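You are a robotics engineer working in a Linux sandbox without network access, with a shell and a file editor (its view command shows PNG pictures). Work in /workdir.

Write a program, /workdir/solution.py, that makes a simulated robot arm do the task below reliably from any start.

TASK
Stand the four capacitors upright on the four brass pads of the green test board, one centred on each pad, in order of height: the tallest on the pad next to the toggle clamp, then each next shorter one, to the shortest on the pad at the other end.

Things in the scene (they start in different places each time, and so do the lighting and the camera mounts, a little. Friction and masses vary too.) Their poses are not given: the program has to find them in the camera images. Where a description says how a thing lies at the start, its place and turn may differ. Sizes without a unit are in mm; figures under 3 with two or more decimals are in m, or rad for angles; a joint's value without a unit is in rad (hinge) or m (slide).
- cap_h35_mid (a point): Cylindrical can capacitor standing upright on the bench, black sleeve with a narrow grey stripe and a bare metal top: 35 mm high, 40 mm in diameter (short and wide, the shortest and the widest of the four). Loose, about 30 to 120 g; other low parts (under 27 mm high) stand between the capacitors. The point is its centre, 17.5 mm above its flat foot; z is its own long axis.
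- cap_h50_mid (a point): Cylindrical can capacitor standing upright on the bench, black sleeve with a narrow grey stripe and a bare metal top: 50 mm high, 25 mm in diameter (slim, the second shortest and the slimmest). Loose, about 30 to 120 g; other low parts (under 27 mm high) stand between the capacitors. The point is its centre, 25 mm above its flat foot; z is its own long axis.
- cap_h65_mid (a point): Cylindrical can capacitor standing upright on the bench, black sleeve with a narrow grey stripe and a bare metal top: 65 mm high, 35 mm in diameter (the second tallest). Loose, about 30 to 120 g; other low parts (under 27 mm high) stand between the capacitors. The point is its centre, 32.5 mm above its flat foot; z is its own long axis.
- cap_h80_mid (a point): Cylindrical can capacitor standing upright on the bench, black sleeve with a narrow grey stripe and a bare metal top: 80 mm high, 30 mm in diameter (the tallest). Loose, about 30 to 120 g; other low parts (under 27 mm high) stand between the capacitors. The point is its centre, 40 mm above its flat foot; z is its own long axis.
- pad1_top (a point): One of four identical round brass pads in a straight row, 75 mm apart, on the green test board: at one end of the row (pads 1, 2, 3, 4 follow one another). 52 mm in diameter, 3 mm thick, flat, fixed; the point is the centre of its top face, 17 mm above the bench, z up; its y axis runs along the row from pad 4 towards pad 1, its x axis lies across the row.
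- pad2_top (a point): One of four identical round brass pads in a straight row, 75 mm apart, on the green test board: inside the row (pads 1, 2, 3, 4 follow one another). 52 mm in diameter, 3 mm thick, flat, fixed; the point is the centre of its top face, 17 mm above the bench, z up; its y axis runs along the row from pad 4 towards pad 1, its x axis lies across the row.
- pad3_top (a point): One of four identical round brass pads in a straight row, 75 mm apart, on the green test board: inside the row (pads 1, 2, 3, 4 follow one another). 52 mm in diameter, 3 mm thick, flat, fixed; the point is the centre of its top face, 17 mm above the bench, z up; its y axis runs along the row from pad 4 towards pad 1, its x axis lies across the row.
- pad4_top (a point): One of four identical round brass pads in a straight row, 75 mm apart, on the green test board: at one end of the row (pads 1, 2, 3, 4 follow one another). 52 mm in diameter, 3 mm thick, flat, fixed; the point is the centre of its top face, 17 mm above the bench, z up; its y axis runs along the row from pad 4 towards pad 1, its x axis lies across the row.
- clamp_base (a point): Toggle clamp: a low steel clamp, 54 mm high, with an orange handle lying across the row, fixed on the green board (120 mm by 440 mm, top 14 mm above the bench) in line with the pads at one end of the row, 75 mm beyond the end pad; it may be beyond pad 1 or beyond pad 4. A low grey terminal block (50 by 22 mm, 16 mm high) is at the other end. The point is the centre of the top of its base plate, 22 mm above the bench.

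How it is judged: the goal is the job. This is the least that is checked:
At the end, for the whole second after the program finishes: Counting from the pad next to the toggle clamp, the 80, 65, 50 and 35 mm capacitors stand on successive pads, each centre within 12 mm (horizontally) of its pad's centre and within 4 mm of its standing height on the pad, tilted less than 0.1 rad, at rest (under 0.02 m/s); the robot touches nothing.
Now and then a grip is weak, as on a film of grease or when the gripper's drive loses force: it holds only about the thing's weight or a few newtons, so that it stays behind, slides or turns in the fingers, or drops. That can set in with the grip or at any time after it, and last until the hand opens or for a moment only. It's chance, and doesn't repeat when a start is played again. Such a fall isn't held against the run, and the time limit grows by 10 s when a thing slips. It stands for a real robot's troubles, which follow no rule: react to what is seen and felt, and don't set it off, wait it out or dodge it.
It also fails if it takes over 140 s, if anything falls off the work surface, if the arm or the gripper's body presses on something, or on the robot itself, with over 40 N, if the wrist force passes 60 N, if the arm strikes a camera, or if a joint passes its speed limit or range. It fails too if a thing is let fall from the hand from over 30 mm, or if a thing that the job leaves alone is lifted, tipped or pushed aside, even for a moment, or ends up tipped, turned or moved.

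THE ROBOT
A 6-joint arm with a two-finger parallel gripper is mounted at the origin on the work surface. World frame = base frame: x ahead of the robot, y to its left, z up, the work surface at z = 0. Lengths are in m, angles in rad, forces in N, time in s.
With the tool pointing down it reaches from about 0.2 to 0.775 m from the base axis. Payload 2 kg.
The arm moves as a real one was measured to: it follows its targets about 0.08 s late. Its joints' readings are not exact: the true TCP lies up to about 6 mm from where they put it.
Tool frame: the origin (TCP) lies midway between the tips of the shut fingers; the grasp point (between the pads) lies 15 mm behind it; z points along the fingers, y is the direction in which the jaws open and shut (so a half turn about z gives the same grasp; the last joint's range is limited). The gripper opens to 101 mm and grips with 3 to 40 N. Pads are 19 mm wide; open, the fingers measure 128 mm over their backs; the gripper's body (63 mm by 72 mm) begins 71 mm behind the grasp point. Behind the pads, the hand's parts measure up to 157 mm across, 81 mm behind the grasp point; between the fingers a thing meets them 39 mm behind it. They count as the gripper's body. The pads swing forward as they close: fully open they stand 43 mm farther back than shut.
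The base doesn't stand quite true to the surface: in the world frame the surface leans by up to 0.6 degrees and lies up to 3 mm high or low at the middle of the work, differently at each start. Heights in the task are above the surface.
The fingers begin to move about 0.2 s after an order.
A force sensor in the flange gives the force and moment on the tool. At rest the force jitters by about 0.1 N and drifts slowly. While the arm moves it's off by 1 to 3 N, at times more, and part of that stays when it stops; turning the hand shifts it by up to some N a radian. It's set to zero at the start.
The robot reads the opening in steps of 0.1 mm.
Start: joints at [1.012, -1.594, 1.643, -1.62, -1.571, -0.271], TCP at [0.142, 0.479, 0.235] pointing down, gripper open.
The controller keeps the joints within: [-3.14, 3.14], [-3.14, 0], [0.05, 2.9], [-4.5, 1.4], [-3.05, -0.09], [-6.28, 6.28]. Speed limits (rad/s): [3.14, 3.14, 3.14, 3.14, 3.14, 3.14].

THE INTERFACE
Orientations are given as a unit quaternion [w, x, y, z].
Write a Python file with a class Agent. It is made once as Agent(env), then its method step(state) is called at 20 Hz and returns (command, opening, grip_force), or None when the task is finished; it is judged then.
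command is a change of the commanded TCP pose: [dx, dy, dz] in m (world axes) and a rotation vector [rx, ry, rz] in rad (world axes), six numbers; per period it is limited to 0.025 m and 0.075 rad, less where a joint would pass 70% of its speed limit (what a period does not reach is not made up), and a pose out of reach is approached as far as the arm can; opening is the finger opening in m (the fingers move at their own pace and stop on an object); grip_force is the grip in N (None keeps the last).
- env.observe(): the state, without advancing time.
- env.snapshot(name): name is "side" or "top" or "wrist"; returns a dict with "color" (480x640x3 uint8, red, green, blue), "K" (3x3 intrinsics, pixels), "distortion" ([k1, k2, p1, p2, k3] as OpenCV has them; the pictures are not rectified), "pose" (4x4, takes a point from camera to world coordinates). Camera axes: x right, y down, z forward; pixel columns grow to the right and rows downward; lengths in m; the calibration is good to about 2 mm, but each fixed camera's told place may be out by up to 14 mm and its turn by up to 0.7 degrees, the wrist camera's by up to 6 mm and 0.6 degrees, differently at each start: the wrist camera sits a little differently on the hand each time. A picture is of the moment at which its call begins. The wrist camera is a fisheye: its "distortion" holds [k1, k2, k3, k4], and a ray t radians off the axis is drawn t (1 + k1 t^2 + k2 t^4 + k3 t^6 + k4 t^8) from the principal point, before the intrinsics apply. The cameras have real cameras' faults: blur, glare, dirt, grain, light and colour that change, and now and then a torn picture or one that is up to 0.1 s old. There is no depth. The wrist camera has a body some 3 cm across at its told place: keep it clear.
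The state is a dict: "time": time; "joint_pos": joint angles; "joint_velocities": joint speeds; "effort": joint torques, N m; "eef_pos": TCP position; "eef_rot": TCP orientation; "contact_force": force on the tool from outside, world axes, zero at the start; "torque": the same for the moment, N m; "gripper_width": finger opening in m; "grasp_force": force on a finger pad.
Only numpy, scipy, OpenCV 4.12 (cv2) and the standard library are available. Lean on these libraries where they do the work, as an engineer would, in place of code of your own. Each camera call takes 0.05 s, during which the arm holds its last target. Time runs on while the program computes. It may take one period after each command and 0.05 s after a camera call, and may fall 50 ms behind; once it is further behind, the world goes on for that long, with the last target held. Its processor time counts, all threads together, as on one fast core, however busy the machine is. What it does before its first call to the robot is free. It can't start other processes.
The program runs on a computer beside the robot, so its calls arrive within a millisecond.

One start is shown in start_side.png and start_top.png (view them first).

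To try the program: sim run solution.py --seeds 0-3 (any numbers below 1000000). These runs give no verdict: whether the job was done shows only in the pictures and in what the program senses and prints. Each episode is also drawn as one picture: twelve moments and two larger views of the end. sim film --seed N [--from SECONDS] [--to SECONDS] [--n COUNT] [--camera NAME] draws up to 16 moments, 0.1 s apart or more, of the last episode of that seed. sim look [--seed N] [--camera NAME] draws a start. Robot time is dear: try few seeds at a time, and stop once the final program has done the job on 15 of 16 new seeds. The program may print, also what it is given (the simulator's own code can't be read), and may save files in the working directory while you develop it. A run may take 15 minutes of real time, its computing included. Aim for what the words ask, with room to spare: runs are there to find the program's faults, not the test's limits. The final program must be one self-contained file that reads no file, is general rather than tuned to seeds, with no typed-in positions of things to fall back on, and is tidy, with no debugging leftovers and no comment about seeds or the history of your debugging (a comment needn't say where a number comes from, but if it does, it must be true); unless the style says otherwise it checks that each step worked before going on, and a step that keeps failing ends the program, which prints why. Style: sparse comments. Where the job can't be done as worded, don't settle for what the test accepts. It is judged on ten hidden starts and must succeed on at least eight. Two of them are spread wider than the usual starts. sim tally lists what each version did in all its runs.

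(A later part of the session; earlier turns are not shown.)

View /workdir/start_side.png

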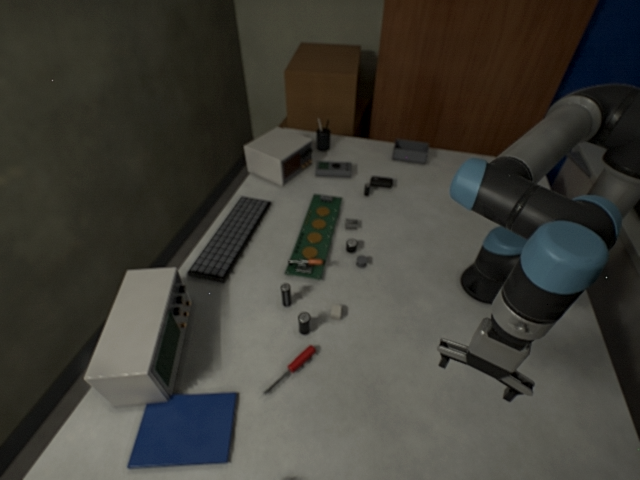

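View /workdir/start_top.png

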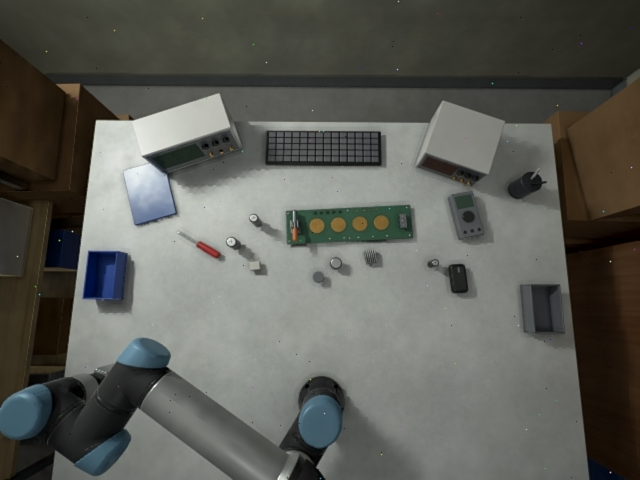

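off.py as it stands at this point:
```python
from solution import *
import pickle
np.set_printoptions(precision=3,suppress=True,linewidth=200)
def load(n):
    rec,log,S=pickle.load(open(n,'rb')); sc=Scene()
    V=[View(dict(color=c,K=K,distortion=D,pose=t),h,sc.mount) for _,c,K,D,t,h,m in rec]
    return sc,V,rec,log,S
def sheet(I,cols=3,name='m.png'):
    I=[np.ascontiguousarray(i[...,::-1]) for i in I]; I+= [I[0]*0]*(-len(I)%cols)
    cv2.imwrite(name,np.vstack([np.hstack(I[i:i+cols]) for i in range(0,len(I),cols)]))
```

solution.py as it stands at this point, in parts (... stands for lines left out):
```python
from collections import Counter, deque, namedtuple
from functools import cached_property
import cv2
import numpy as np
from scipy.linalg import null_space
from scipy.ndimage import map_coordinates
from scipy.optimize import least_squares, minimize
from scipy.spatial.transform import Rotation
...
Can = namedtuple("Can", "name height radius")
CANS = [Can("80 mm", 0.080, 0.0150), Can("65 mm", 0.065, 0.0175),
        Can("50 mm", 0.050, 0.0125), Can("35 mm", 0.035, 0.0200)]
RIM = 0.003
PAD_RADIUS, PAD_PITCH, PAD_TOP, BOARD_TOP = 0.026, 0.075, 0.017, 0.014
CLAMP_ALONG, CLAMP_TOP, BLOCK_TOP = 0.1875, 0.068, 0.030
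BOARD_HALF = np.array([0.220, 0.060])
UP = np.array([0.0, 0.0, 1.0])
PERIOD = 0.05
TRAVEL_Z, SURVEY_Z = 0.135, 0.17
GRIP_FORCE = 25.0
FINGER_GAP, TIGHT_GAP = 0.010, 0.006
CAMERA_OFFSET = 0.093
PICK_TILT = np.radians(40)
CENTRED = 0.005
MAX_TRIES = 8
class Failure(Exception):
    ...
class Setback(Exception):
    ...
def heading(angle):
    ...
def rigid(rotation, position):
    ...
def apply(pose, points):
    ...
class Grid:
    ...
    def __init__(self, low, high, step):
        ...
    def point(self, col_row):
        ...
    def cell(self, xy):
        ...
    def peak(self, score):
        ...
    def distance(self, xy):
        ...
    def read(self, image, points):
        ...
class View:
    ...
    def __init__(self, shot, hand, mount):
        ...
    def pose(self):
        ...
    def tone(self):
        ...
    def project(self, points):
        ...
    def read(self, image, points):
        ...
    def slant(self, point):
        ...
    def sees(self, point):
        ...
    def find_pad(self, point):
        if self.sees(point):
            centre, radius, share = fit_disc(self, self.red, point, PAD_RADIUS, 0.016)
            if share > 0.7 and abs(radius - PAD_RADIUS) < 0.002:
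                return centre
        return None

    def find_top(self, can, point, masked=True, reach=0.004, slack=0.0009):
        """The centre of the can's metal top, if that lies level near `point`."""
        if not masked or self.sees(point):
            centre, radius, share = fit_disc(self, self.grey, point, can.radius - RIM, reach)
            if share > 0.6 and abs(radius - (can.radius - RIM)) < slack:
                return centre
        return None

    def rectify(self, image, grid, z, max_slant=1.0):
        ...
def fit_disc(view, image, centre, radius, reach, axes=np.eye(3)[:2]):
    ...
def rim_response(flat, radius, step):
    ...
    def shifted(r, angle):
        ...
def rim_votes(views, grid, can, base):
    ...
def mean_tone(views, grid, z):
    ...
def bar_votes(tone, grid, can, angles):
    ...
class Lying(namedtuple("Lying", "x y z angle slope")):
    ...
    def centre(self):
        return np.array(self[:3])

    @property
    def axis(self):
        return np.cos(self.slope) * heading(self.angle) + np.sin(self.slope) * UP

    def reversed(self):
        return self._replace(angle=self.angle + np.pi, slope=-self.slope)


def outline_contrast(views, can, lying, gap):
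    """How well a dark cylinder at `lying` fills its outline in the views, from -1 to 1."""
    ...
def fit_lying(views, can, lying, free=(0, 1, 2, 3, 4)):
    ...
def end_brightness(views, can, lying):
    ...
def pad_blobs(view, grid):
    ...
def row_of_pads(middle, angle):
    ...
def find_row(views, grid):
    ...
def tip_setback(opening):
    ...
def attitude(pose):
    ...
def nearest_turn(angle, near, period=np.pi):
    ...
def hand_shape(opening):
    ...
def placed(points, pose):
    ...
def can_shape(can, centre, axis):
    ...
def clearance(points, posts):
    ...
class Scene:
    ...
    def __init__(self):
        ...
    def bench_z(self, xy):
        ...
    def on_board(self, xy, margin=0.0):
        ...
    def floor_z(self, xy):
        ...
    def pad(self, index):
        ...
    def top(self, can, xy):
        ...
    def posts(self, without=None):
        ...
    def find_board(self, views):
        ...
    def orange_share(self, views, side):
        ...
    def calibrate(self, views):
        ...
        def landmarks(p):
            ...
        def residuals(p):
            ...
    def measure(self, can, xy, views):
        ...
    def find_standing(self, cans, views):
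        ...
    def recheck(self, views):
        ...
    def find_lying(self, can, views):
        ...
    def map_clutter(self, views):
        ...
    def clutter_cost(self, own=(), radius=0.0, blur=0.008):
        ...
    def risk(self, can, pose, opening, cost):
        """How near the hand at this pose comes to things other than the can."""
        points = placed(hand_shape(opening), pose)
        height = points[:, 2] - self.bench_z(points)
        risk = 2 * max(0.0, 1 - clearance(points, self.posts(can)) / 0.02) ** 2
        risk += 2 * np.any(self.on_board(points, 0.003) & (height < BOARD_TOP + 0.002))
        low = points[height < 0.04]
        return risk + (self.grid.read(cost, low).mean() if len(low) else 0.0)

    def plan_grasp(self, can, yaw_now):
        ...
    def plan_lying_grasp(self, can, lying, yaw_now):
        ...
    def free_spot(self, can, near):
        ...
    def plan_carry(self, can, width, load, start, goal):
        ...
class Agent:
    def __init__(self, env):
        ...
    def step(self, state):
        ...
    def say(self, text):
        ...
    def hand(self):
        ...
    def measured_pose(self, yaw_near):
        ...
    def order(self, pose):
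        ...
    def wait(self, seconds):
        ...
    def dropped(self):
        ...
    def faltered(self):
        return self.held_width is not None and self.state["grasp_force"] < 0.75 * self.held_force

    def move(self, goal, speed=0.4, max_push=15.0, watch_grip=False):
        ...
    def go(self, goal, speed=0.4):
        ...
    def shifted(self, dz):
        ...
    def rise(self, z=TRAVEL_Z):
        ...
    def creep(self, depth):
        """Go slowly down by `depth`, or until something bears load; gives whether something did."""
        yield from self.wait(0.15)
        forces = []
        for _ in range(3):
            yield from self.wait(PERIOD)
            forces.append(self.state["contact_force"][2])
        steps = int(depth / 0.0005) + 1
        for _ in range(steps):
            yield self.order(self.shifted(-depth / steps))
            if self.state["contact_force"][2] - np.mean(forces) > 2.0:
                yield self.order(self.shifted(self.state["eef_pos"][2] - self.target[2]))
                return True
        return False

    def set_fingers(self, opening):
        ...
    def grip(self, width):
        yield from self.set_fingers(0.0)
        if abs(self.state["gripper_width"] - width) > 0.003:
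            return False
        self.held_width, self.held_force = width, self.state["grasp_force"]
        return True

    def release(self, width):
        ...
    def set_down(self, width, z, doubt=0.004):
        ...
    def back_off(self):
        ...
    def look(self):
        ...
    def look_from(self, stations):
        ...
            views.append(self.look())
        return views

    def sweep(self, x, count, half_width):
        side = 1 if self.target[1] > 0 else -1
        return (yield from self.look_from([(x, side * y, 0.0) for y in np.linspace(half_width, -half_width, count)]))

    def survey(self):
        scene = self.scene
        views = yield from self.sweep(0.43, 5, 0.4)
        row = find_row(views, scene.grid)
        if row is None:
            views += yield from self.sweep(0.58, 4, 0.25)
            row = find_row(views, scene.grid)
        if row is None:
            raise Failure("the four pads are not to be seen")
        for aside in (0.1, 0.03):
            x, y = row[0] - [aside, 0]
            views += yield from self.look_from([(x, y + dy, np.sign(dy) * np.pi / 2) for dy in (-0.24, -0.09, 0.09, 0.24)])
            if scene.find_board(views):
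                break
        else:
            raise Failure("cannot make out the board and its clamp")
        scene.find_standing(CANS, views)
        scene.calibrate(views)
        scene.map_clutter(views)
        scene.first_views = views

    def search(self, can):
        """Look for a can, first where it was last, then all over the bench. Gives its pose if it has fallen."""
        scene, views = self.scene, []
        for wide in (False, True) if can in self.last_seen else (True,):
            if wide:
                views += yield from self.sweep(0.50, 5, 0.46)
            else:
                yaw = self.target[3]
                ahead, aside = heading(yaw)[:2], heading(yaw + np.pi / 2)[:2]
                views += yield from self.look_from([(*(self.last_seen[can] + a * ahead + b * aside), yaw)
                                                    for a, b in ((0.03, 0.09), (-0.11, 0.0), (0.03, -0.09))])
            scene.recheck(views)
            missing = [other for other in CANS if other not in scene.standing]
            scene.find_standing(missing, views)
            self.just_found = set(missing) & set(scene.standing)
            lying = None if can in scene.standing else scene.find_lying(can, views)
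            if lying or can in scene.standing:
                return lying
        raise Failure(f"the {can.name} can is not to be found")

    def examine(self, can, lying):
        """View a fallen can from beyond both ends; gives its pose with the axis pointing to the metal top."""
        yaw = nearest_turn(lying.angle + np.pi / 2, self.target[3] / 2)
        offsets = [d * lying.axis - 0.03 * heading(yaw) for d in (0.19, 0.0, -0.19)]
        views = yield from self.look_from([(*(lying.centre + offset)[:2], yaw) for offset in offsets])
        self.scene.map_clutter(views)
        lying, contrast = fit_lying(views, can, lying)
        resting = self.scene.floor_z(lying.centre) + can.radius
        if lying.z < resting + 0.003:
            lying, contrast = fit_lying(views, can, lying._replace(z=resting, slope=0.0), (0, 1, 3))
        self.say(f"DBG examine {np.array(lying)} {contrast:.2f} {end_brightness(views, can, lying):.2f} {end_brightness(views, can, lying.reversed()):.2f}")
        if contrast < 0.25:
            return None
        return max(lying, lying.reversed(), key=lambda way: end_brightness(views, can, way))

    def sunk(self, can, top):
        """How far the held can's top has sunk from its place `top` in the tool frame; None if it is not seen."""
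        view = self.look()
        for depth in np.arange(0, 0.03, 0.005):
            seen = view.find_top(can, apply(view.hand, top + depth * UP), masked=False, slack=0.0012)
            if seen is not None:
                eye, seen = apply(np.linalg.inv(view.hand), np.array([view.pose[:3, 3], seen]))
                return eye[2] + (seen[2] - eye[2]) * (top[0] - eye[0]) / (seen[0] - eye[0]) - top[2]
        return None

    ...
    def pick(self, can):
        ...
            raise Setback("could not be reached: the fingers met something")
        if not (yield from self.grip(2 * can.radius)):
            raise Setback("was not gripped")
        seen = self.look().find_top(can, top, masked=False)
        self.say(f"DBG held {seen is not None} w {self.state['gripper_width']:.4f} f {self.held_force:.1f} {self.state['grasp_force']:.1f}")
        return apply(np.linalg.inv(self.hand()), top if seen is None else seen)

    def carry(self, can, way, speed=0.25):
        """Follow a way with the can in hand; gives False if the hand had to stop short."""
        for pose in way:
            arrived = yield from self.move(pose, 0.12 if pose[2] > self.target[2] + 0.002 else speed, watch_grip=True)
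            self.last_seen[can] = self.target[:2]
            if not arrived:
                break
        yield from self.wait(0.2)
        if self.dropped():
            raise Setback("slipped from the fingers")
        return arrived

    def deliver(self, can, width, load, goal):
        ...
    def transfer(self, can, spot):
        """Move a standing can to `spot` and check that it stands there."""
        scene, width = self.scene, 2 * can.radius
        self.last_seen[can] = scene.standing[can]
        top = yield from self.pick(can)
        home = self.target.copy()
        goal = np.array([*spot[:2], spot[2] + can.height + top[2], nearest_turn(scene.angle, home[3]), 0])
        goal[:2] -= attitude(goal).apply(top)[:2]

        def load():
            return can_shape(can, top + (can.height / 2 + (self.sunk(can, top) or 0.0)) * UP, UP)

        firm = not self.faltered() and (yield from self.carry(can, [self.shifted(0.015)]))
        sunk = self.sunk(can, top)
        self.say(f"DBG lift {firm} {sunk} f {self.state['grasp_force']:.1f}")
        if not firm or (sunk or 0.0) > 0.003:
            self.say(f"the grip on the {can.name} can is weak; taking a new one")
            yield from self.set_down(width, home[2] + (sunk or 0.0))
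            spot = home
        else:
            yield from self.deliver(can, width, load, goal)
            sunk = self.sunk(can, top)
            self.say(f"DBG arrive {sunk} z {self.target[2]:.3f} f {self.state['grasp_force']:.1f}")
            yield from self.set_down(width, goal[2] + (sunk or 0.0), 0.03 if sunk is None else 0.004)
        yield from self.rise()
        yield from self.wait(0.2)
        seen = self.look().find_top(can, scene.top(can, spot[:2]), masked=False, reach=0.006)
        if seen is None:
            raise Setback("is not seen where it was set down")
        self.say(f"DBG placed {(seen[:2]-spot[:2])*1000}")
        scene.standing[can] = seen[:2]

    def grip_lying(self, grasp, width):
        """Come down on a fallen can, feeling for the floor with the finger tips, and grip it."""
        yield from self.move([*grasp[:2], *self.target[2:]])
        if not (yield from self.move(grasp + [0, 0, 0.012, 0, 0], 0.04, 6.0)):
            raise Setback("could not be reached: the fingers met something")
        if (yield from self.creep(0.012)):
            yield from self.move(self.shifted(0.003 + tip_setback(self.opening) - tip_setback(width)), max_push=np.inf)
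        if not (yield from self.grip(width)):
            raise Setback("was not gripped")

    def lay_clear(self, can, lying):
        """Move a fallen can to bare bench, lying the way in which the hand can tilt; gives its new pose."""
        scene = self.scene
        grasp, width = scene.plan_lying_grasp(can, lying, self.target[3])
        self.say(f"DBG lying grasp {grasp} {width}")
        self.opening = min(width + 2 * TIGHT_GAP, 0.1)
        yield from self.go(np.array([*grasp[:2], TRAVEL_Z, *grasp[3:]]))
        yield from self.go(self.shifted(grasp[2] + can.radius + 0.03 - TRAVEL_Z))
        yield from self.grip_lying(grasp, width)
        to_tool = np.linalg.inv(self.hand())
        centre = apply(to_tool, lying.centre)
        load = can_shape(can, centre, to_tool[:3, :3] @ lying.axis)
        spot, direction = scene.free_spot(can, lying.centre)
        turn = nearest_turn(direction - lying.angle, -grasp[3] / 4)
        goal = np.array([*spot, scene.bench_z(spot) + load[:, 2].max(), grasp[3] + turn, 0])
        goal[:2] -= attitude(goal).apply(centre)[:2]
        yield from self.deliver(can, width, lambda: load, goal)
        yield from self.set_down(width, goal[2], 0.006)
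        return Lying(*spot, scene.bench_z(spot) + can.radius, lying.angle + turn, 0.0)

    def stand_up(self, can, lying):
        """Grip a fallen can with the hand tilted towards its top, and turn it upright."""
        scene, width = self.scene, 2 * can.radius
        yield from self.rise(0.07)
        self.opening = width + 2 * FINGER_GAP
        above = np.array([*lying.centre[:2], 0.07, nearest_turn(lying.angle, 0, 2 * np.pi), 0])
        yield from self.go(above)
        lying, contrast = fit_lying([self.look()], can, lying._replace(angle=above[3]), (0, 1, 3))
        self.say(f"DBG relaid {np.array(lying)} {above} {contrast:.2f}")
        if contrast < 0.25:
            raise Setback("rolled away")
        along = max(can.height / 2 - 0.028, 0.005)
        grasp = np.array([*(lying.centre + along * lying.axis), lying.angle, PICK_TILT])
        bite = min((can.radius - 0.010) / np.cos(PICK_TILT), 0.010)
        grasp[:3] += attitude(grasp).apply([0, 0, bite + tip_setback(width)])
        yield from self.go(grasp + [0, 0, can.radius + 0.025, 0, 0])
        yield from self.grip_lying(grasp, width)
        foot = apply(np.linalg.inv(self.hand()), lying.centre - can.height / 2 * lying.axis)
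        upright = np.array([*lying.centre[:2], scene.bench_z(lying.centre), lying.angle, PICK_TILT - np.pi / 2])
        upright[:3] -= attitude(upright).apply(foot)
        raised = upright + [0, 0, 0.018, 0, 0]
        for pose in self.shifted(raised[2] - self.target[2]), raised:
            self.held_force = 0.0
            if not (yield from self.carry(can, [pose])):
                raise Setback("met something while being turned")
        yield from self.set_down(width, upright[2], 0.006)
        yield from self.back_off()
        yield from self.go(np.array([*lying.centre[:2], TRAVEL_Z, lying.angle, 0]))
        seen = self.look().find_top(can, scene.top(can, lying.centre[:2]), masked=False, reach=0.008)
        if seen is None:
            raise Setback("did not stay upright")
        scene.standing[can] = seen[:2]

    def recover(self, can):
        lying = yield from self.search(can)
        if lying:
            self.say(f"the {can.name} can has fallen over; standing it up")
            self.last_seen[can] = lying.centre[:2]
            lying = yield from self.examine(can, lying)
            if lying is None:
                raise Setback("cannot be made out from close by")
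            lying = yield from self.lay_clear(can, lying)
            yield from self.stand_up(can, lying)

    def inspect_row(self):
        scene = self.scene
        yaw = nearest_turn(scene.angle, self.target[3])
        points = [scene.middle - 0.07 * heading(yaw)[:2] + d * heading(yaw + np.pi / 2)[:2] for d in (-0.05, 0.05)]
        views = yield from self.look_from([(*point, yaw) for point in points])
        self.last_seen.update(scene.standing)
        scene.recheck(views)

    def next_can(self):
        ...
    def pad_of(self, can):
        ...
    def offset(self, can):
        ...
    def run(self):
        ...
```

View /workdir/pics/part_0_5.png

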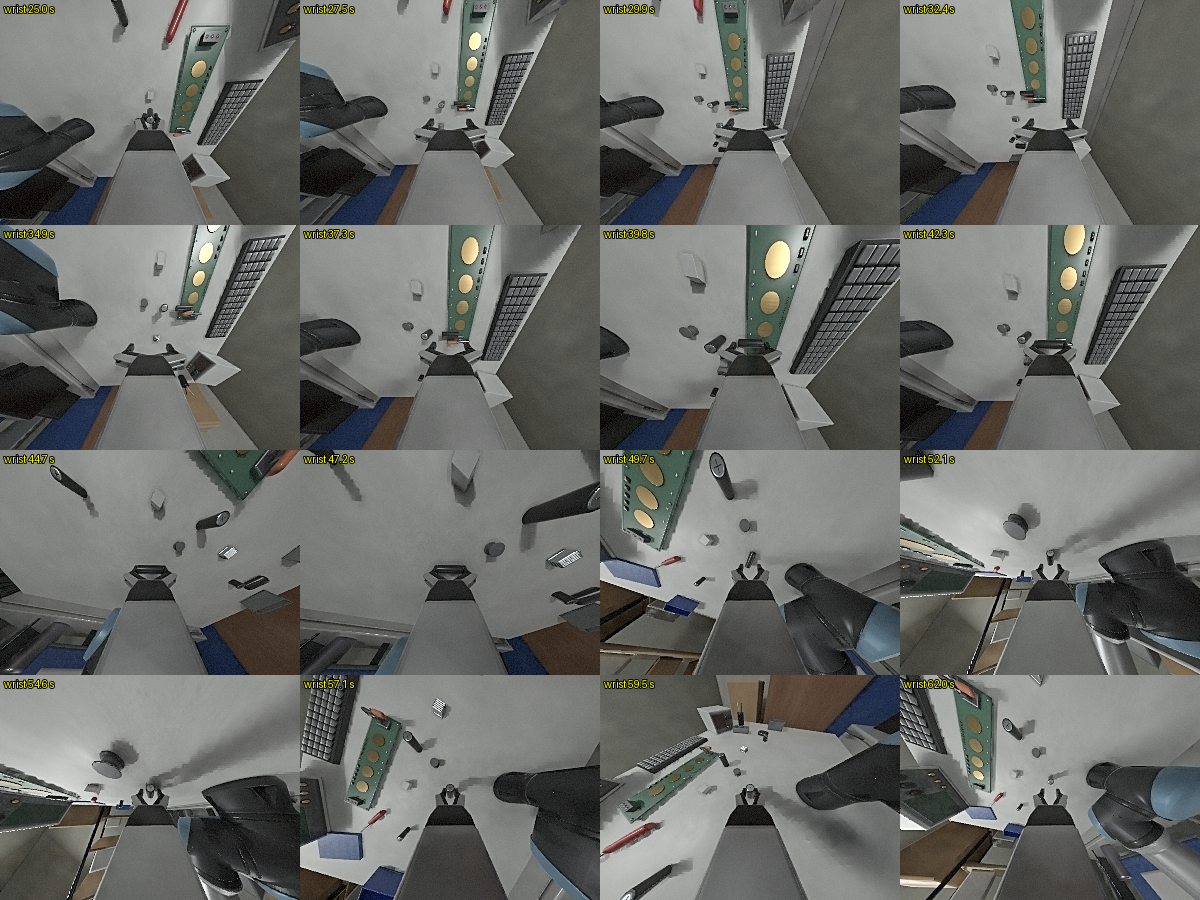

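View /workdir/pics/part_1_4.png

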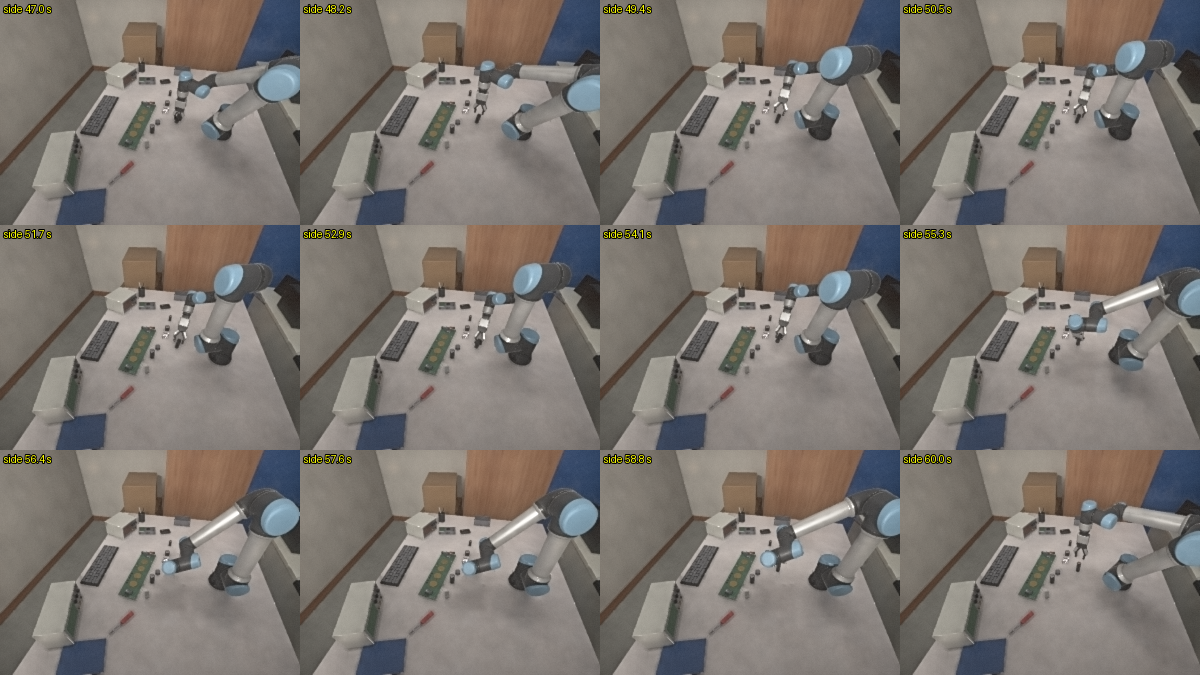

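```bash
cd /workdir; cat > ed.py <<'E'
s=open('solution.py').read()
def rep(a,b):
    global s
    assert s.count(a)==1,(a,s.count(a)); s=s.replace(a,b)
def between(a,b,new):
    global s
    i=s.index(a); j=s.index(b,i) if b else len(s); s=s[:i]+new+s[j:]
def save(): open('solution.py','w').write(s)
E
python3 - <<'E'
exec(open('ed.py').read())
rep("int(depth / 0.0005) + 1","int(depth / 0.0003) + 1")
rep("grasp + [0, 0, 0.012, 0, 0], 0.04","grasp + [0, 0, 0.008, 0, 0], 0.04")
rep("self.creep(0.012)","self.creep(0.008)")
rep('''"""View a fallen can from beyond both ends; gives its pose with the axis pointing to the metal top."""''','''"""View a fallen can from beyond both ends.

        Gives its pose, with the axis pointing to the metal top, and whether that end was told for sure.
        """''')
rep('''            return None
        return max(lying, lying.reversed(), key=lambda way: end_brightness(views, can, way))
''','''            raise Setback("cannot be made out from close by")
        lead = end_brightness(views, can, lying) - end_brightness(views, can, lying.reversed())
        return lying if lead > 0 else lying.reversed(), abs(lead) > 0.4
''')
rep('''            lying = yield from self.examine(can, lying)
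            if lying is None:
                raise Setback("cannot be made out from close by")
            lying = yield from self.lay_clear(can, lying)
''','''            lying, sure = yield from self.examine(can, lying)
            lying = yield from self.lay_clear(can, lying)
            if not sure:
                yield from self.rise()
                lying, _ = yield from self.examine(can, lying)
''')
rep('''        yield from self.go(grasp + [0, 0, can.radius + 0.025, 0, 0])
''','''        yield from self.go(grasp + [0, 0, can.radius + 0.025, 0, 0])
        again, contrast = fit_lying([self.look()], can, lying, (0, 1))
        self.say(f"DBG again {(again.centre-lying.centre)*1000} {contrast:.2f}")
        if contrast > 0.25:
            aside = heading(lying.angle + np.pi / 2)
            rolled = (again.centre - lying.centre) @ aside * aside
            grasp[:3] += rolled
            lying = Lying(*(lying.centre + rolled), lying.angle, 0.0)
''')
save()
E
cat solution.py tail.py > dev.py; sim run dev.py --seeds 6-11 > o.txt; grep -v -e correction -e 'DBG placed' -e drawn o.txt | cut -c1-260
```

```text
seed 6: ran (71.35 s, 3.25 s of it while the program computed)
  peaks (forces smoothed over 0.04 s; joint_speed as a share of its limit): {'wrist_N': 5.6, 'joint_speed': 0.48}
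  printed:
     16.3 s  DBG [-1.579 -1.419  3.458  2.042 -5.099  7.156] [ 4.319 -3.366  1.473] [ 0.638 -0.016] 1.53 [('80 mm', array([ 0.506, -0.126])), ('35 mm', array([0.367, 0.221])), ('65 mm', array([ 0.513, -0.369])), ('50 mm', array([0.508, 0.352]))]
     23.2 s  DBG held True w 0.0291 f 22.4 22.4
     23.8 s  DBG lift True -2.9183232158752626e-06 f 22.5
     26.3 s  DBG arrive -0.00010697145379874595 z 0.095 f 22.5
     27.9 s  DBG touch True 0.1
     34.1 s  DBG held True w 0.0342 f 23.3 23.3
     34.7 s  DBG lift True 3.088028795828618e-05 f 23.0
     38.2 s  DBG arrive -0.00016308504100303461 z 0.079 f 23.0
     39.8 s  DBG touch True -0.2
     45.5 s  DBG held True w 0.0241 f 22.4 22.4
     46.1 s  DBG lift True 1.0349827368950903e-05 f 22.2
     50.4 s  DBG arrive -7.456089750928346e-05 z 0.065 f 22.2
     52.1 s  DBG touch True -0.4
     59.6 s  DBG held True w 0.0391 f 22.4 22.4
     60.2 s  DBG lift True 3.3753654873902583e-06 f 23.6
     64.3 s  DBG arrive 0.00018432176928573352 z 0.057 f 23.6
     66.0 s  DBG touch True -0.5
     70.0 s  done; off centre by 1.5, 1.5, 1.1, 2.3 mm
    data/run_638_-16.pk
seed 7: ran (64.73 s, 3.18 s of it while the program computed)
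  peaks (forces smoothed over 0.04 s; joint_speed as a share of its limit): {'wrist_N': 5.59, 'joint_speed': 0.48}
  printed:
     16.3 s  DBG [  2.6    -1.036   2.108   4.656 -10.453   9.559] [2.49  3.965 8.226] [ 0.665 -0.043] 1.48 [('80 mm', array([ 0.5  , -0.264])), ('50 mm', array([0.53 , 0.118])), ('35 mm', array([ 0.447, -0.133])), ('65 mm', array([0.544, 0.329]))]
     23.6 s  DBG held True w 0.0291 f 22.6 22.6
     24.2 s  DBG lift True 6.754641860075988e-05 f 22.5
     27.6 s  DBG arrive -0.00016059134519467305 z 0.094 f 22.5
     29.1 s  DBG touch True 0.7
     34.4 s  DBG held True w 0.0342 f 23.2 23.2
     35.0 s  DBG lift True -2.0018053581823125e-05 f 23.0
     38.8 s  DBG arrive 3.298628040606516e-05 z 0.092 f 23.0
     40.6 s  DBG touch True 0.3
     45.6 s  DBG held True w 0.0241 f 21.8 21.8
     46.2 s  DBG lift True 0.00012166628437410704 f 22.1
     49.0 s  DBG arrive 0.00012513029760206212 z 0.063 f 22.1
     50.5 s  DBG touch True 0.5
     55.6 s  DBG held True w 0.0391 f 22.7 22.7
     56.2 s  DBG lift True 9.240654524182712e-05 f 23.5
     58.5 s  DBG arrive 1.7214226712136682e-07 z 0.055 f 23.5
     60.0 s  DBG touch True 1.0
     63.4 s  done; off centre by 1.1, 1.0, 1.2, 1.2 mm
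    data/run_665_-43.pk
seed 8: ran (74.96 s, 3.31 s of it while the program computed)
  peaks (forces smoothed over 0.04 s; joint_speed as a share of its limit): {'wrist_N': 5.77, 'joint_speed': 0.48}
  printed:
     16.4 s  DBG [  2.655  -1.714   0.837   2.034 -10.775  -2.223] [ 1.485 -0.906 -2.013] [0.665 0.04 ] 1.65 [('65 mm', array([ 0.473, -0.183])), ('50 mm', array([0.524, 0.062])), ('80 mm', array([0.351, 0.242])), ('35 mm', array([ 0.429, -0.023]))]
     23.2 s  DBG held True w 0.0292 f 21.9 21.9
     23.8 s  DBG lift True 5.945013964919754e-06 f 22.5
     26.7 s  DBG arrive 8.496178798964027e-05 z 0.091 f 22.5
     28.3 s  DBG touch True -0.2
     34.4 s  DBG held True w 0.0342 f 23.0 23.0
     35.0 s  DBG lift True 3.6635307928606364e-05 f 23.0
     38.2 s  DBG arrive 0.0001073519854816185 z 0.076 f 23.0
     39.8 s  DBG touch True 0.3
     44.7 s  DBG held True w 0.0249 f 22.3 2.2
     44.9 s  DBG lift False 1.2159445183068662e-05 f 1.7
     44.9 s  the grip on the 50 mm can is weak; taking a new one
     46.1 s  DBG touch False -5.0
     50.5 s  DBG held True w 0.0241 f 22.3 22.3
     51.1 s  DBG lift True 3.36518159096133e-05 f 22.1
     53.0 s  DBG arrive -3.325080228439026e-05 z 0.063 f 22.1
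     54.6 s  DBG touch True 0.1
     59.8 s  DBG held True w 0.0398 f 22.5 2.1
     59.9 s  DBG lift False -1.5957974736340724e-05 f 1.6
     59.9 s  the grip on the 35 mm can is weak; taking a new one
     61.1 s  DBG touch False -5.0
     65.5 s  DBG held True w 0.0391 f 22.5 22.5
     66.1 s  DBG lift True 7.945113946321303e-05 f 23.5
     68.6 s  DBG arrive -6.384554034441492e-06 z 0.055 f 23.5
     70.2 s  DBG touch True 0.2
     73.6 s  done; off centre by 1.0, 0.7, 1.1, 1.1 mm
    data/run_665_40.pk
seed 9: ran (67.73 s, 3.33 s of it while the program computed)
  peaks (forces smoothed over 0.04 s; joint_speed as a share of its limit): {'wrist_N': 5.6, 'joint_speed': 0.49}
  printed:
     16.3 s  DBG [-1.487 -0.461  1.551 -3.511 -9.824  3.557] [ 1.629 -3.249 -3.728] [0.623 0.01 ] 4.79 [('50 mm', array([ 0.507, -0.116])), ('35 mm', array([ 0.37 , -0.294])), ('80 mm', array([0.506, 0.145])), ('65 mm', array([0.444, 0.379]))]
     22.6 s  DBG held True w 0.0291 f 22.7 22.7
     23.2 s  DBG lift True 5.9926995757728085e-05 f 22.5
     25.9 s  DBG arrive -1.5740589907622948e-05 z 0.092 f 22.5
     27.5 s  DBG touch True 0.0
     33.8 s  DBG held True w 0.0342 f 23.4 23.5
     34.4 s  DBG lift True 0.0001179642303235709 f 23.3
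     38.1 s  DBG arrive -5.449248254012912e-05 z 0.076 f 23.3
     39.8 s  DBG touch True -0.5
     45.0 s  DBG held True w 0.0241 f 22.2 22.2
     45.6 s  DBG lift True 1.4997060048829725e-05 f 22.1
     48.2 s  DBG arrive -1.8317728552222357e-05 z 0.063 f 22.1
     49.8 s  DBG touch True 0.0
     55.8 s  DBG held True w 0.0391 f 22.5 22.5
     56.4 s  DBG lift True 6.565788529887262e-06 f 23.5
     60.7 s  DBG arrive -7.625139473364101e-05 z 0.054 f 23.5
     62.4 s  DBG touch True -0.1
     66.4 s  done; off centre by 0.9, 1.1, 0.8, 0.8 mm
    data/run_623_10.pk
seed 10: ran (76.68 s, 3.48 s of it while the program computed)
  peaks (forces smoothed over 0.04 s; joint_speed as a share of its limit): {'wrist_N': 5.72, 'joint_speed': 0.49}
  printed:
     16.1 s  DBG [ 3.57  -3.438 -0.901  1.965 -3.103  8.753] [ 0.263 -3.98   1.209] [ 0.589 -0.043] 4.60 [('65 mm', array([ 0.33 , -0.266])), ('80 mm', array([0.484, 0.13 ])), ('50 mm', array([0.362, 0.241])), ('35 mm', array([ 0.45 , -0.108]))]
     22.4 s  DBG held True w 0.0291 f 22.6 22.6
     23.0 s  DBG lift True -3.9133845192378114e-05 f 22.5
     25.8 s  DBG arrive -6.356107429999341e-05 z 0.090 f 22.5
     27.5 s  DBG touch True -0.6
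     32.9 s  DBG held True w 0.0342 f 22.0 22.0
     33.5 s  DBG lift True 3.2699571809666206e-05 f 23.1
     36.8 s  DBG arrive -0.0001540011323538787 z 0.090 f 23.1
     38.6 s  DBG touch True 0.4
     44.5 s  DBG held True w 0.0241 f 21.6 21.6
     45.1 s  DBG lift True 1.420489815882886e-05 f 22.1
     48.1 s  DBG arrive -0.00010433636841632177 z 0.061 f 22.1
     49.9 s  DBG touch True -0.7
     55.0 s  DBG held True w 0.0396 f 22.5 7.8
     55.1 s  DBG lift False -0.00011841973076637952 f 7.6
     55.1 s  the grip on the 35 mm can is weak; taking a new one
     56.4 s  DBG touch False -5.0
     60.8 s  DBG held True w 0.0398 f 22.5 3.3
     60.9 s  DBG lift False -0.00010456358965754003 f 3.0
     60.9 s  the grip on the 35 mm can is weak; taking a new one
     62.1 s  DBG touch False -5.0
     66.5 s  DBG held True w 0.0392 f 22.5 22.5
     67.1 s  DBG lift True 5.320387256524742e-05 f 23.5
     69.8 s  DBG arrive -1.6306027350553032e-06 z 0.054 f 23.5
     71.3 s  DBG touch True 0.6
     75.3 s  done; off centre by 0.9, 0.9, 1.0, 0.9 mm
    data/run_589_-43.pk
seed 11: ran (74.7 s, 3.6 s of it while the program computed)
  peaks (forces smoothed over 0.04 s; joint_speed as a share of its limit): {'wrist_N': 6.18, 'joint_speed': 0.48}
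  printed:
     16.4 s  DBG [ -0.061  -4.547  -2.778   1.199 -15.251   0.544] [-0.876  5.381 -3.978] [0.663 0.041] 4.56 [('65 mm', array([ 0.43, -0.16])), ('35 mm', array([0.394, 0.169])), ('50 mm', array([ 0.477, -0.342])), ('80 mm', array([0.382, 0.374]))]
     23.4 s  DBG held True w 0.0291 f 22.1 22.1
     24.0 s  DBG lift True -1.1867656075421895e-05 f 22.5
     28.2 s  DBG arrive -2.853841143796859e-05 z 0.090 f 22.5
     29.9 s  DBG touch True -0.3
     35.1 s  DBG held True w 0.0342 f 22.3 22.3
     35.7 s  DBG lift True 0.005206378964704564 f 31.1
     35.7 s  the grip on the 65 mm can is weak; taking a new one
     36.9 s  DBG touch True 0.3
     41.3 s  DBG held True w 0.0342 f 22.3 22.3
     41.9 s  DBG lift True 3.300564851074772e-05 f 23.0
     44.9 s  DBG arrive -8.818297721654988e-05 z 0.074 f 23.0
     46.4 s  DBG touch True 0.6
     52.3 s  DBG held True w 0.0241 f 22.1 22.1
     52.9 s  DBG lift True -4.829677289316936e-05 f 22.1
     57.5 s  DBG arrive -0.00019437706737193694 z 0.060 f 22.1
     59.0 s  DBG touch True 0.5
     64.4 s  DBG held True w 0.0391 f 22.4 22.4
     65.0 s  DBG lift True 8.422532940847299e-05 f 23.5
     67.8 s  DBG arrive 2.845405034222065e-05 z 0.052 f 23.5
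     69.3 s  DBG touch True 0.6
     73.3 s  done; off centre by 1.5, 1.2, 1.2, 0.9 mm
    data/run_663_41.pk
6 run
```

```bash
cd /workdir; python3 -c "
from off import *
np.set_printoptions(threshold=100000,precision=4)
sc,V,rec,log,S=load('data/run_663_41.pk')
print(log[(log[:,0]>34.7)&(log[:,0]<37)][:,[0,3,4,5,6,7,8]])
import glob
for f in glob.glob('data/run_*'):
    log=pickle.load(open(f,'rb'))[1]; print(f,log[:,9:].min(0),log[:,9:].max(0))
I=[pickle.load(open(f'data/run_{n}.pk','rb'))[2]['clutter'] for n in ('663_41','589_-43','623_10','665_40','665_-43','638_-16')]
cv2.imwrite('m.png',np.uint8(np.hstack(I)*255))
"
```

View /workdir/m.png

```text
[[34.725   0.0277  0.3488 -0.2442  0.1511  0.0499  0.    ]
 [34.775   0.0277  0.2197 -0.2844 -0.0184  0.0437  0.    ]
 [34.825   0.0277  0.2098 -0.2924  0.3771  0.0372  0.    ]
 [34.875   0.0279 -0.8455  0.3944  4.7606  0.0342 22.288 ]
 [34.925   0.0279 -0.5269  0.2921  3.8427  0.0342 22.3044]
 [34.975   0.0279 -0.4802  0.2887  3.5965  0.0342 22.305 ]
 [35.175   0.028   0.3563 -0.2575 -0.3952  0.0342 22.881 ]
 [35.225   0.0287  0.1124  0.6601 -1.3319  0.0342 22.9758]
 [35.275   0.0312  0.6028 -0.1033 -1.4082  0.0342 22.9746]
 [35.325   0.0351  0.4573 -0.3968 -1.394   0.0342 22.9722]
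 [35.375   0.039   0.2123 -0.3737 -0.5181  0.0342 22.9693]
 [35.425   0.0415 -0.2301 -0.2402 -0.7306  0.0342 22.9692]
 [35.475   0.0425  0.115  -0.3494 -0.9479  0.0342 22.9914]
 [35.525   0.0427  0.2843 -0.5252 -1.4978  0.0346  8.4808]
 [35.575   0.0427  0.1018  0.0555 -1.3027  0.0347  7.2316]
 [35.775   0.0426  0.1865 -0.0549 -0.647   0.0339 31.0516]
 [35.825   0.0417  0.2868 -0.0198 -0.2272  0.0339 31.054 ]
 [35.875   0.0398  0.3175 -0.2034 -0.5312  0.0339 31.0569]
 [35.925   0.0379  0.1728 -0.1335 -0.996   0.0339 31.0583]
 [35.975   0.037   0.2175 -0.5785 -0.7387  0.0339 31.057 ]
 [36.025   0.0369  0.3032 -0.6549 -0.3401  0.0339 31.0565]
 [36.075   0.0368 -0.0558 -0.6374 -0.1574  0.0339 31.0565]
 [36.125   0.0368  0.2762 -0.8692 -0.1726  0.0339 31.0564]
 [36.175   0.0369  0.3857 -0.9204 -0.5146  0.0339 31.0564]
 [36.225   0.0368  0.194  -0.4777 -0.3308  0.0339 31.056 ]
 [36.275   0.0367  0.0614 -0.4374 -0.6516  0.0339 31.0564]
 [36.325   0.0364  0.3018 -0.6328 -0.3905  0.0339 31.056 ]
 [36.375   0.0361  0.0273 -0.396  -0.155   0.0339 31.0561]
 [36.425   0.0358 -0.023  -0.3969 -0.3884  0.0339 31.0567]
 [36.475   0.0356  0.1438 -0.6317 -0.4604  0.0339 31.0562]
 [36.525   0.0353  0.379  -0.303  -0.2032  0.0339 31.0562]
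 [36.575   0.035   0.2985 -0.3838 -0.4343  0.0339 31.0558]
 [36.625   0.0347  0.0385 -0.6346 -0.7657  0.0339 31.0566]
 [36.675   0.0344  0.3275 -0.5033 -0.2515  0.0339 31.0562]
 [36.725   0.0341  0.2238 -0.3768 -0.2084  0.0339 31.0561]
 [36.775   0.0338  0.4147 -0.6576 -0.487   0.0339 31.0559]
 [36.825   0.0335  0.3073 -0.814  -0.4777  0.0339 31.056 ]
 [36.875   0.0333 -1.3885 -0.7677  4.7179  0.0339 31.6235]
 [36.925   0.0332 -1.2624 -0.2125  6.2644  0.0339 31.8774]
 [36.975   0.0333 -0.2378 -0.146   1.1789  0.0339 31.5417]]
data/run_638_-16.pk [-1.1299 -2.0089  1.1428 -2.233  -1.571  -2.3643] [ 1.0117 -1.0634  2.2375 -1.6203 -1.5706  1.6397]
data/run_632_83.pk [-1.5346 -2.268   1.371  -2.2541 -2.2428 -2.3355] [ 1.0117 -0.9933  2.6035 -1.0824 -0.9566  1.5078]
data/run_689_-28.pk [-1.0898 -1.9414  1.1945 -2.2111 -1.571  -2.0839] [ 1.0117 -0.9655  2.0838 -1.6203 -1.5706  1.3004]
data/run_0_0.pk [-1.0898 -1.9414  1.5324 -1.7878 -1.571  -1.7675] [ 1.0117 -1.3436  2.0838 -1.6203 -1.5706  1.1487]
data/run_566_31.pk [-1.206  -2.2312  1.3162 -2.2667 -2.365  -2.3019] [ 1.0117 -1.1812  2.5451 -1.5052 -1.2052  2.2342]
data/run_663_41.pk [-1.1299 -2.0088  1.1834 -2.2604 -1.571  -2.2742] [ 1.0117 -1.0083  2.247  -1.6203 -1.5706  1.3989]
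data/run_623_10.pk [-1.1299 -2.0089  1.178  -2.2316 -1.571  -2.256 ] [ 1.0117 -1.0868  2.1249 -1.6203 -1.5706  1.3311]
data/run_665_-43.pk [-1.1299 -2.0089  1.0558 -2.2419 -1.571  -2.2077] [ 1.0117 -1.0075  2.1457 -1.6191 -1.5706  1.2684]
data/run_654_143.pk [-1.1415 -2.1259  1.0152 -2.2612 -2.3687 -2.292 ] [ 1.0117 -0.982   2.5811 -1.513  -1.2092  2.225 ]
data/run_589_-43.pk [-1.1299 -2.0089  1.3452 -2.259  -1.571  -2.4577] [ 1.0117 -1.202   2.222  -1.6203 -1.5706  1.2201]
data/run_643_-97.pk [-1.0898 -1.9414  1.4004 -2.2358 -1.571  -2.0671] [ 1.0117 -1.0913  2.1649 -1.6203 -1.5706  1.1487]
data/run_665_40.pk [-1.1299 -2.0089  1.0273 -2.2614 -1.571  -2.0599] [ 1.0117 -0.9896  2.2462 -1.6085 -1.5706  1.404 ]
data/run_632_13.pk [-1.5346 -2.268   1.3497 -2.2522 -2.2704 -2.2585] [ 1.0117 -0.9816  2.6035 -1.0824 -0.9566  1.5078]
```

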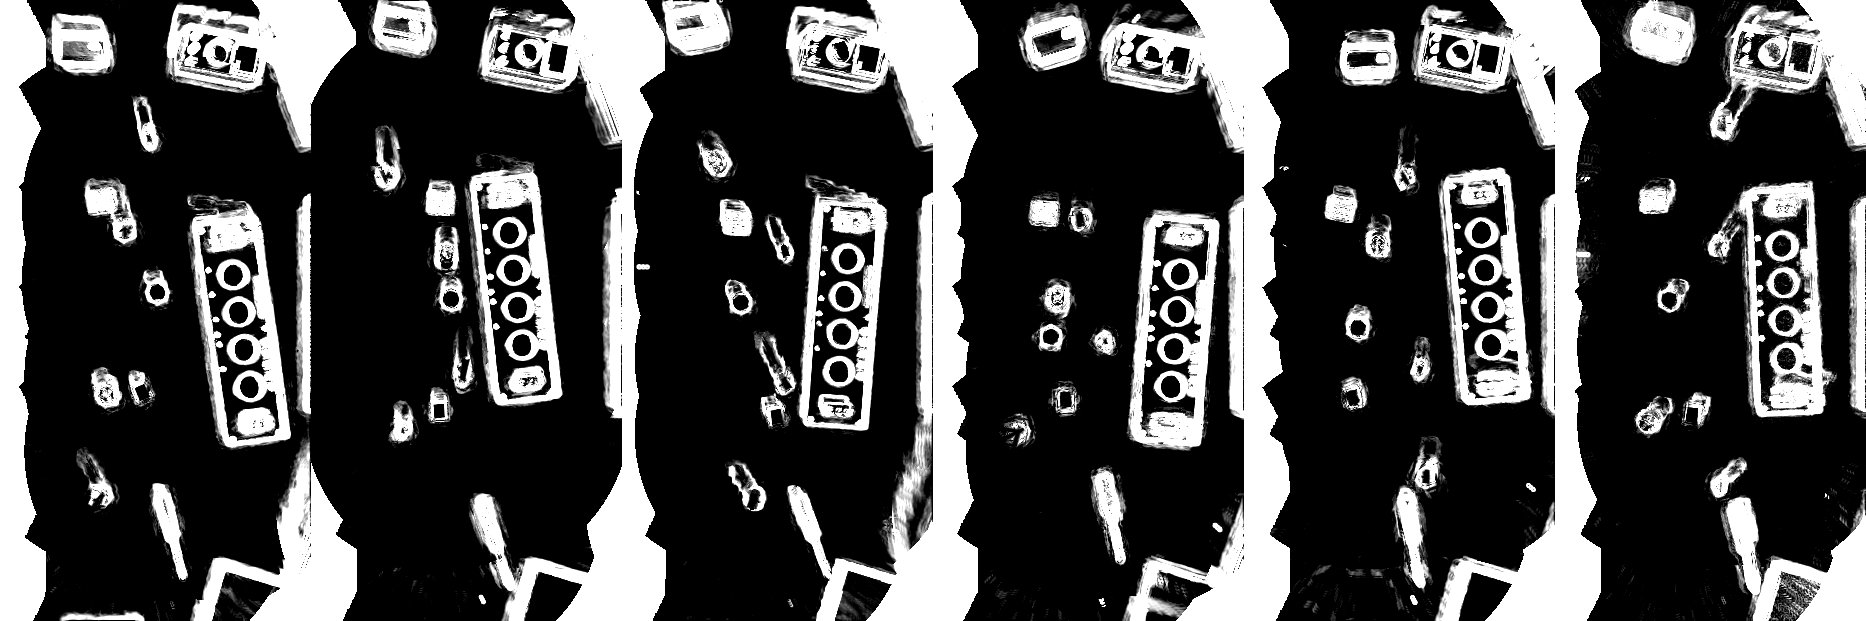

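```bash
cd /workdir; python3 - <<'E'
exec(open('ed.py').read())
between('''        scene, views = self.scene, []
        for wide''','''            scene.recheck(views)''','''        scene, handled = self.scene, can in self.last_seen
        views = [] if handled else list(scene.first_views)
        looks = [self.look_around(self.last_seen[can])] if handled else []
        for look in looks + [self.sweep(0.56, 5, 0.46), self.sweep(0.37, 5, 0.50)]:
            views += yield from look
''')
rep('''    def survey(self):''','''    def look_around(self, xy):
        yaw = self.target[3]
        ahead, aside = heading(yaw)[:2], heading(yaw + np.pi / 2)[:2]
        offsets = (0.03, 0.09), (-0.11, 0.0), (0.03, -0.09)
        return (yield from self.look_from([(*(xy + a * ahead + b * aside), yaw) for a, b in offsets]))

    def survey(self):''')
rep('''        low = points[height < 0.04]
        return risk + (self.grid.read(cost, low).mean() if len(low) else 0.0)
''','''        clutter, low = self.grid.read(cost, points), height < 0.04
        return risk + 0.1 * clutter.mean() + (clutter[low].mean() if low.any() else 0.0)
''')
rep('''self.held_width, self.held_force = width, self.state["grasp_force"]''','''self.held_width, self.held_force = width, 0.9 * GRIP_FORCE''')
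rep('''self.state["grasp_force"] < 0.75 * self.held_force''','''self.state["grasp_force"] < 0.75 * self.held_force - 1''')
rep('''    def carry(self, can, way, speed=0.25):''','''    def carry(self, can, way, speed=0.25, watch_grip=True):''')
rep('''            arrived = yield from self.move(pose, 0.12 if pose[2] > self.target[2] + 0.002 else speed, watch_grip=True)
''','''            lifting = pose[2] > self.target[2] + 0.002
            arrived = yield from self.move(pose, 0.12 if lifting else speed, watch_grip=watch_grip)
''')
between('''        for pose in self.shifted(raised[2]''','''        yield from self.set_down(width, upright''','''        if not (yield from self.carry(can, [self.shifted(raised[2] - self.target[2]), raised], watch_grip=False)):
            raise Setback("met something while being turned")
''')
between('''        def load():''','''        yield from self.rise()
        yield from self.wait(0.2)''','''        def load():
            sunk = self.sunk(can, top)
            return can_shape(can, top + (can.height / 2 + (0.02 if sunk is None else sunk)) * UP, UP)

        firm = not self.faltered() and (yield from self.carry(can, [self.shifted(0.015)]))
        sunk = self.sunk(can, top) or 0.0
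        if firm and sunk < 0.003 and not self.faltered():
            yield from self.deliver(can, width, load, goal)
            sunk = self.sunk(can, top)
            self.say(f"DBG arrive {sunk} z {self.target[2]:.3f} f {self.state['grasp_force']:.1f}")
            yield from self.set_down(width, goal[2] + (sunk or 0.0), 0.03 if sunk is None else 0.004)
        else:
            self.say(f"the grip on the {can.name} can is weak; taking a new one")
            lifted = self.target[2] > home[2] + sunk + 0.001
            yield from self.set_down(width, home[2] + sunk) if lifted else self.release(width)
            spot = home
''')
rep('''        yield from self.go(self.shifted(grasp[2] + can.radius + 0.03 - TRAVEL_Z))
''','''        rolled = self.rolled(can, lying)
        lying, grasp[:3] = lying.moved(rolled), grasp[:3] + rolled
        yield from self.go(np.array([*grasp[:2], grasp[2] + can.radius + 0.03, *grasp[3:]]))
''')
between('''        again, contrast = fit_lying''','''        yield from self.grip_lying(grasp, width)
        foot''','''        rolled = self.rolled(can, lying)
        lying, grasp[:3] = lying.moved(rolled), grasp[:3] + rolled
''')
rep('''    def sunk(self''','''    def rolled(self, can, lying):
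        """How far a fallen can is seen to have rolled from `lying`."""
        now, contrast = fit_lying([self.look()], can, lying, (0, 1))
        self.say(f"DBG rolled {(now.centre-lying.centre)*1000} {contrast:.2f}")
        if contrast < 0.2:
            raise Setback("has rolled away")
        aside = heading(lying.angle + np.pi / 2)
        return (now.centre - lying.centre) @ aside * aside

    def sunk(self''')
rep('''    def reversed(self):''','''    def moved(self, shift):
        return Lying(*(self.centre + shift), self.angle, self.slope)

    def reversed(self):''')
rep('raise Setback("rolled away")','raise Setback("has rolled away")')
save()
E
for p in "1 12" "2 13" "3 14"; do set -- $p; (cat solution.py tail.py exp2.py; echo PICK=$1) > dev.py; sim run dev.py --seeds $2 | grep -v -e correction -e 'DBG placed' -e 'DBG held' -e 'DBG arrive' | cut -c1-220; done
```

```text
seed 12: ran (111.69 s, 6.04 s of it while the program computed)
  peaks (forces smoothed over 0.04 s; joint_speed as a share of its limit): {'wrist_N': 5.81, 'joint_speed': 0.48}
  printed:
     16.3 s  DBG [ 0.044  0.285  5.132  1.458 -1.775  0.936] [ 3.825  8.532 -6.179] [ 0.676 -0.055] -1.67 [('65 mm', array([ 0.406, -0.299])), ('50 mm', array([0.568, 0.122])), ('80 mm', array([ 0.547, -0.177])), ('35 mm
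     27.3 s  DBG touch True 0.2
     35.4 s  INJECT
     36.1 s  the 65 mm can slipped from the fingers
    DBG cand 65 mm [ 0.591 -0.016  0.02   2.815  0.   ] 0.43 3
    DBG cand 65 mm [0.677 0.129 0.034 2.171 0.   ] 0.13 2
    DBG cand 65 mm [0.549 0.101 0.019 0.843 0.   ] 0.05 2
    DBG cand 65 mm [ 0.615 -0.204  0.036  0.527  0.   ] 0.12 3
    DBG cand 65 mm [0.492 0.128 0.019 0.772 0.   ] 0.13 2
    DBG cand 65 mm [ 0.68  -0.18   0.039  2.494  0.   ] 0.31 3
     39.9 s  the 65 mm can has fallen over; standing it up
     46.1 s  DBG examine [ 0.592 -0.012  0.026  3.014 -0.113] 0.64 -0.82 -0.35
    DBG lying grasp [0.09 0.39 0.07 0.37 0.1  0.4  0.28 0.58 0.47 0.77 0.58 0.88 2.56 1.01 2.1  0.4 ]
     46.1 s  DBG lying grasp [ 0.579 -0.011  0.01  -0.128  0.   ] 0.035
     48.7 s  DBG rolled [ 2.233 -0.151  0.   ] 0.74
     58.4 s  DBG touch True 1.7
     60.0 s  DBG relaid [ 0.329  0.003  0.018 -1.56   0.   ] [ 0.33  -0.     0.07  -1.571  0.   ] 0.70
     61.3 s  DBG rolled [-1.54  -8.654  0.   ] 0.84
     70.0 s  DBG touch False -5.0
     81.7 s  DBG touch True 0.3
     93.4 s  DBG touch True 0.2
    106.3 s  DBG touch True -0.2
    110.3 s  done; off centre by 1.5, 1.0, 1.7, 1.0 mm
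    data/run_676_-55.pk
seed 12 drawn, picture: /workdir/pics/film_21_12.png
1 run
seed 13: ran (111.07 s, 6.22 s of it while the program computed)
  peaks (forces smoothed over 0.04 s; joint_speed as a share of its limit): {'wrist_N': 6.67, 'joint_speed': 0.48}
  printed:
     16.4 s  DBG [ -2.232  -1.101   2.219  -4.241 -10.908   0.9  ] [ 2.645 -2.38   2.661] [0.669 0.029] 1.49 [('35 mm', array([ 0.469, -0.132])), ('50 mm', array([0.563, 0.147])), ('65 mm', array([ 0.431, -0.34 ])), ('80
     29.6 s  DBG touch True -0.3
     42.3 s  DBG touch True -0.0
     49.6 s  INJECT
     50.3 s  the 50 mm can slipped from the fingers
    DBG cand 50 mm [ 0.538 -0.152  0.015  2.824  0.   ] 0.91 1
    DBG cand 50 mm [0.685 0.147 0.032 0.636 0.   ] 0.59 2
    DBG cand 50 mm [0.473 0.197 0.016 3.378 0.   ] 0.2 3
    DBG cand 50 mm [0.646 0.022 0.029 0.7   0.   ] 0.15 3
    DBG cand 50 mm [0.649 0.095 0.032 0.894 0.   ] 0.15 3
    DBG cand 50 mm [ 0.475 -0.119  0.015  1.69   0.   ] 0.15 3
     54.1 s  the 50 mm can has fallen over; standing it up
     60.7 s  DBG examine [ 0.538 -0.152  0.015  2.815  0.   ] 0.84 -1.29 -0.46
    DBG lying grasp [0.06 0.36 0.04 0.34 0.02 0.32 0.   0.3  0.02 0.32 0.04 0.34 0.06 0.36 1.36 1.56]
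     60.7 s  DBG lying grasp [ 0.538 -0.152  0.005 -0.327  0.   ] 0.025
     63.5 s  DBG rolled [-0.107 -0.186  0.   ] 0.88
     73.8 s  DBG touch True 0.2
     75.2 s  DBG relaid [ 0.344 -0.107  0.016  1.278  0.   ] [ 0.344 -0.106  0.07   1.271  0.   ] 0.91
     76.5 s  DBG rolled [1.898 1.21  0.   ] 0.97
     84.9 s  DBG touch True -3.9
     96.7 s  DBG touch True -0.2
    106.3 s  DBG touch True 0.2
    109.7 s  done; off centre by 0.5, 0.9, 1.0, 1.0 mm
    data/run_669_29.pk
seed 13 drawn, picture: /workdir/pics/film_22_13.png
1 run
seed 14: ran (81.63 s, 3.78 s of it while the program computed)
  peaks (forces smoothed over 0.04 s; joint_speed as a share of its limit): {'wrist_N': 6.04, 'joint_speed': 0.48}
  printed:
     16.2 s  DBG [-1.725 -3.525  1.007 -1.404 -2.316  3.49 ] [ 2.268  6.928 -6.38 ] [ 0.649 -0.047] 1.67 [('50 mm', array([ 0.416, -0.21 ])), ('35 mm', array([0.426, 0.002])), ('65 mm', array([ 0.423, -0.081])), ('80 mm'
     23.2 s  the grip on the 80 mm can is weak; taking a new one
     32.9 s  DBG touch True -0.3
     42.8 s  DBG touch True 0.5
     53.8 s  DBG touch True 0.5
     61.3 s  INJECT
     62.0 s  the 35 mm can slipped from the fingers
     76.3 s  DBG touch True 0.7
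     80.3 s  done; off centre by 2.3, 1.4, 1.4, 2.4 mm
    data/run_649_-47.pk
seed 14 drawn, picture: /workdir/pics/film_23_14.png
1 run
```

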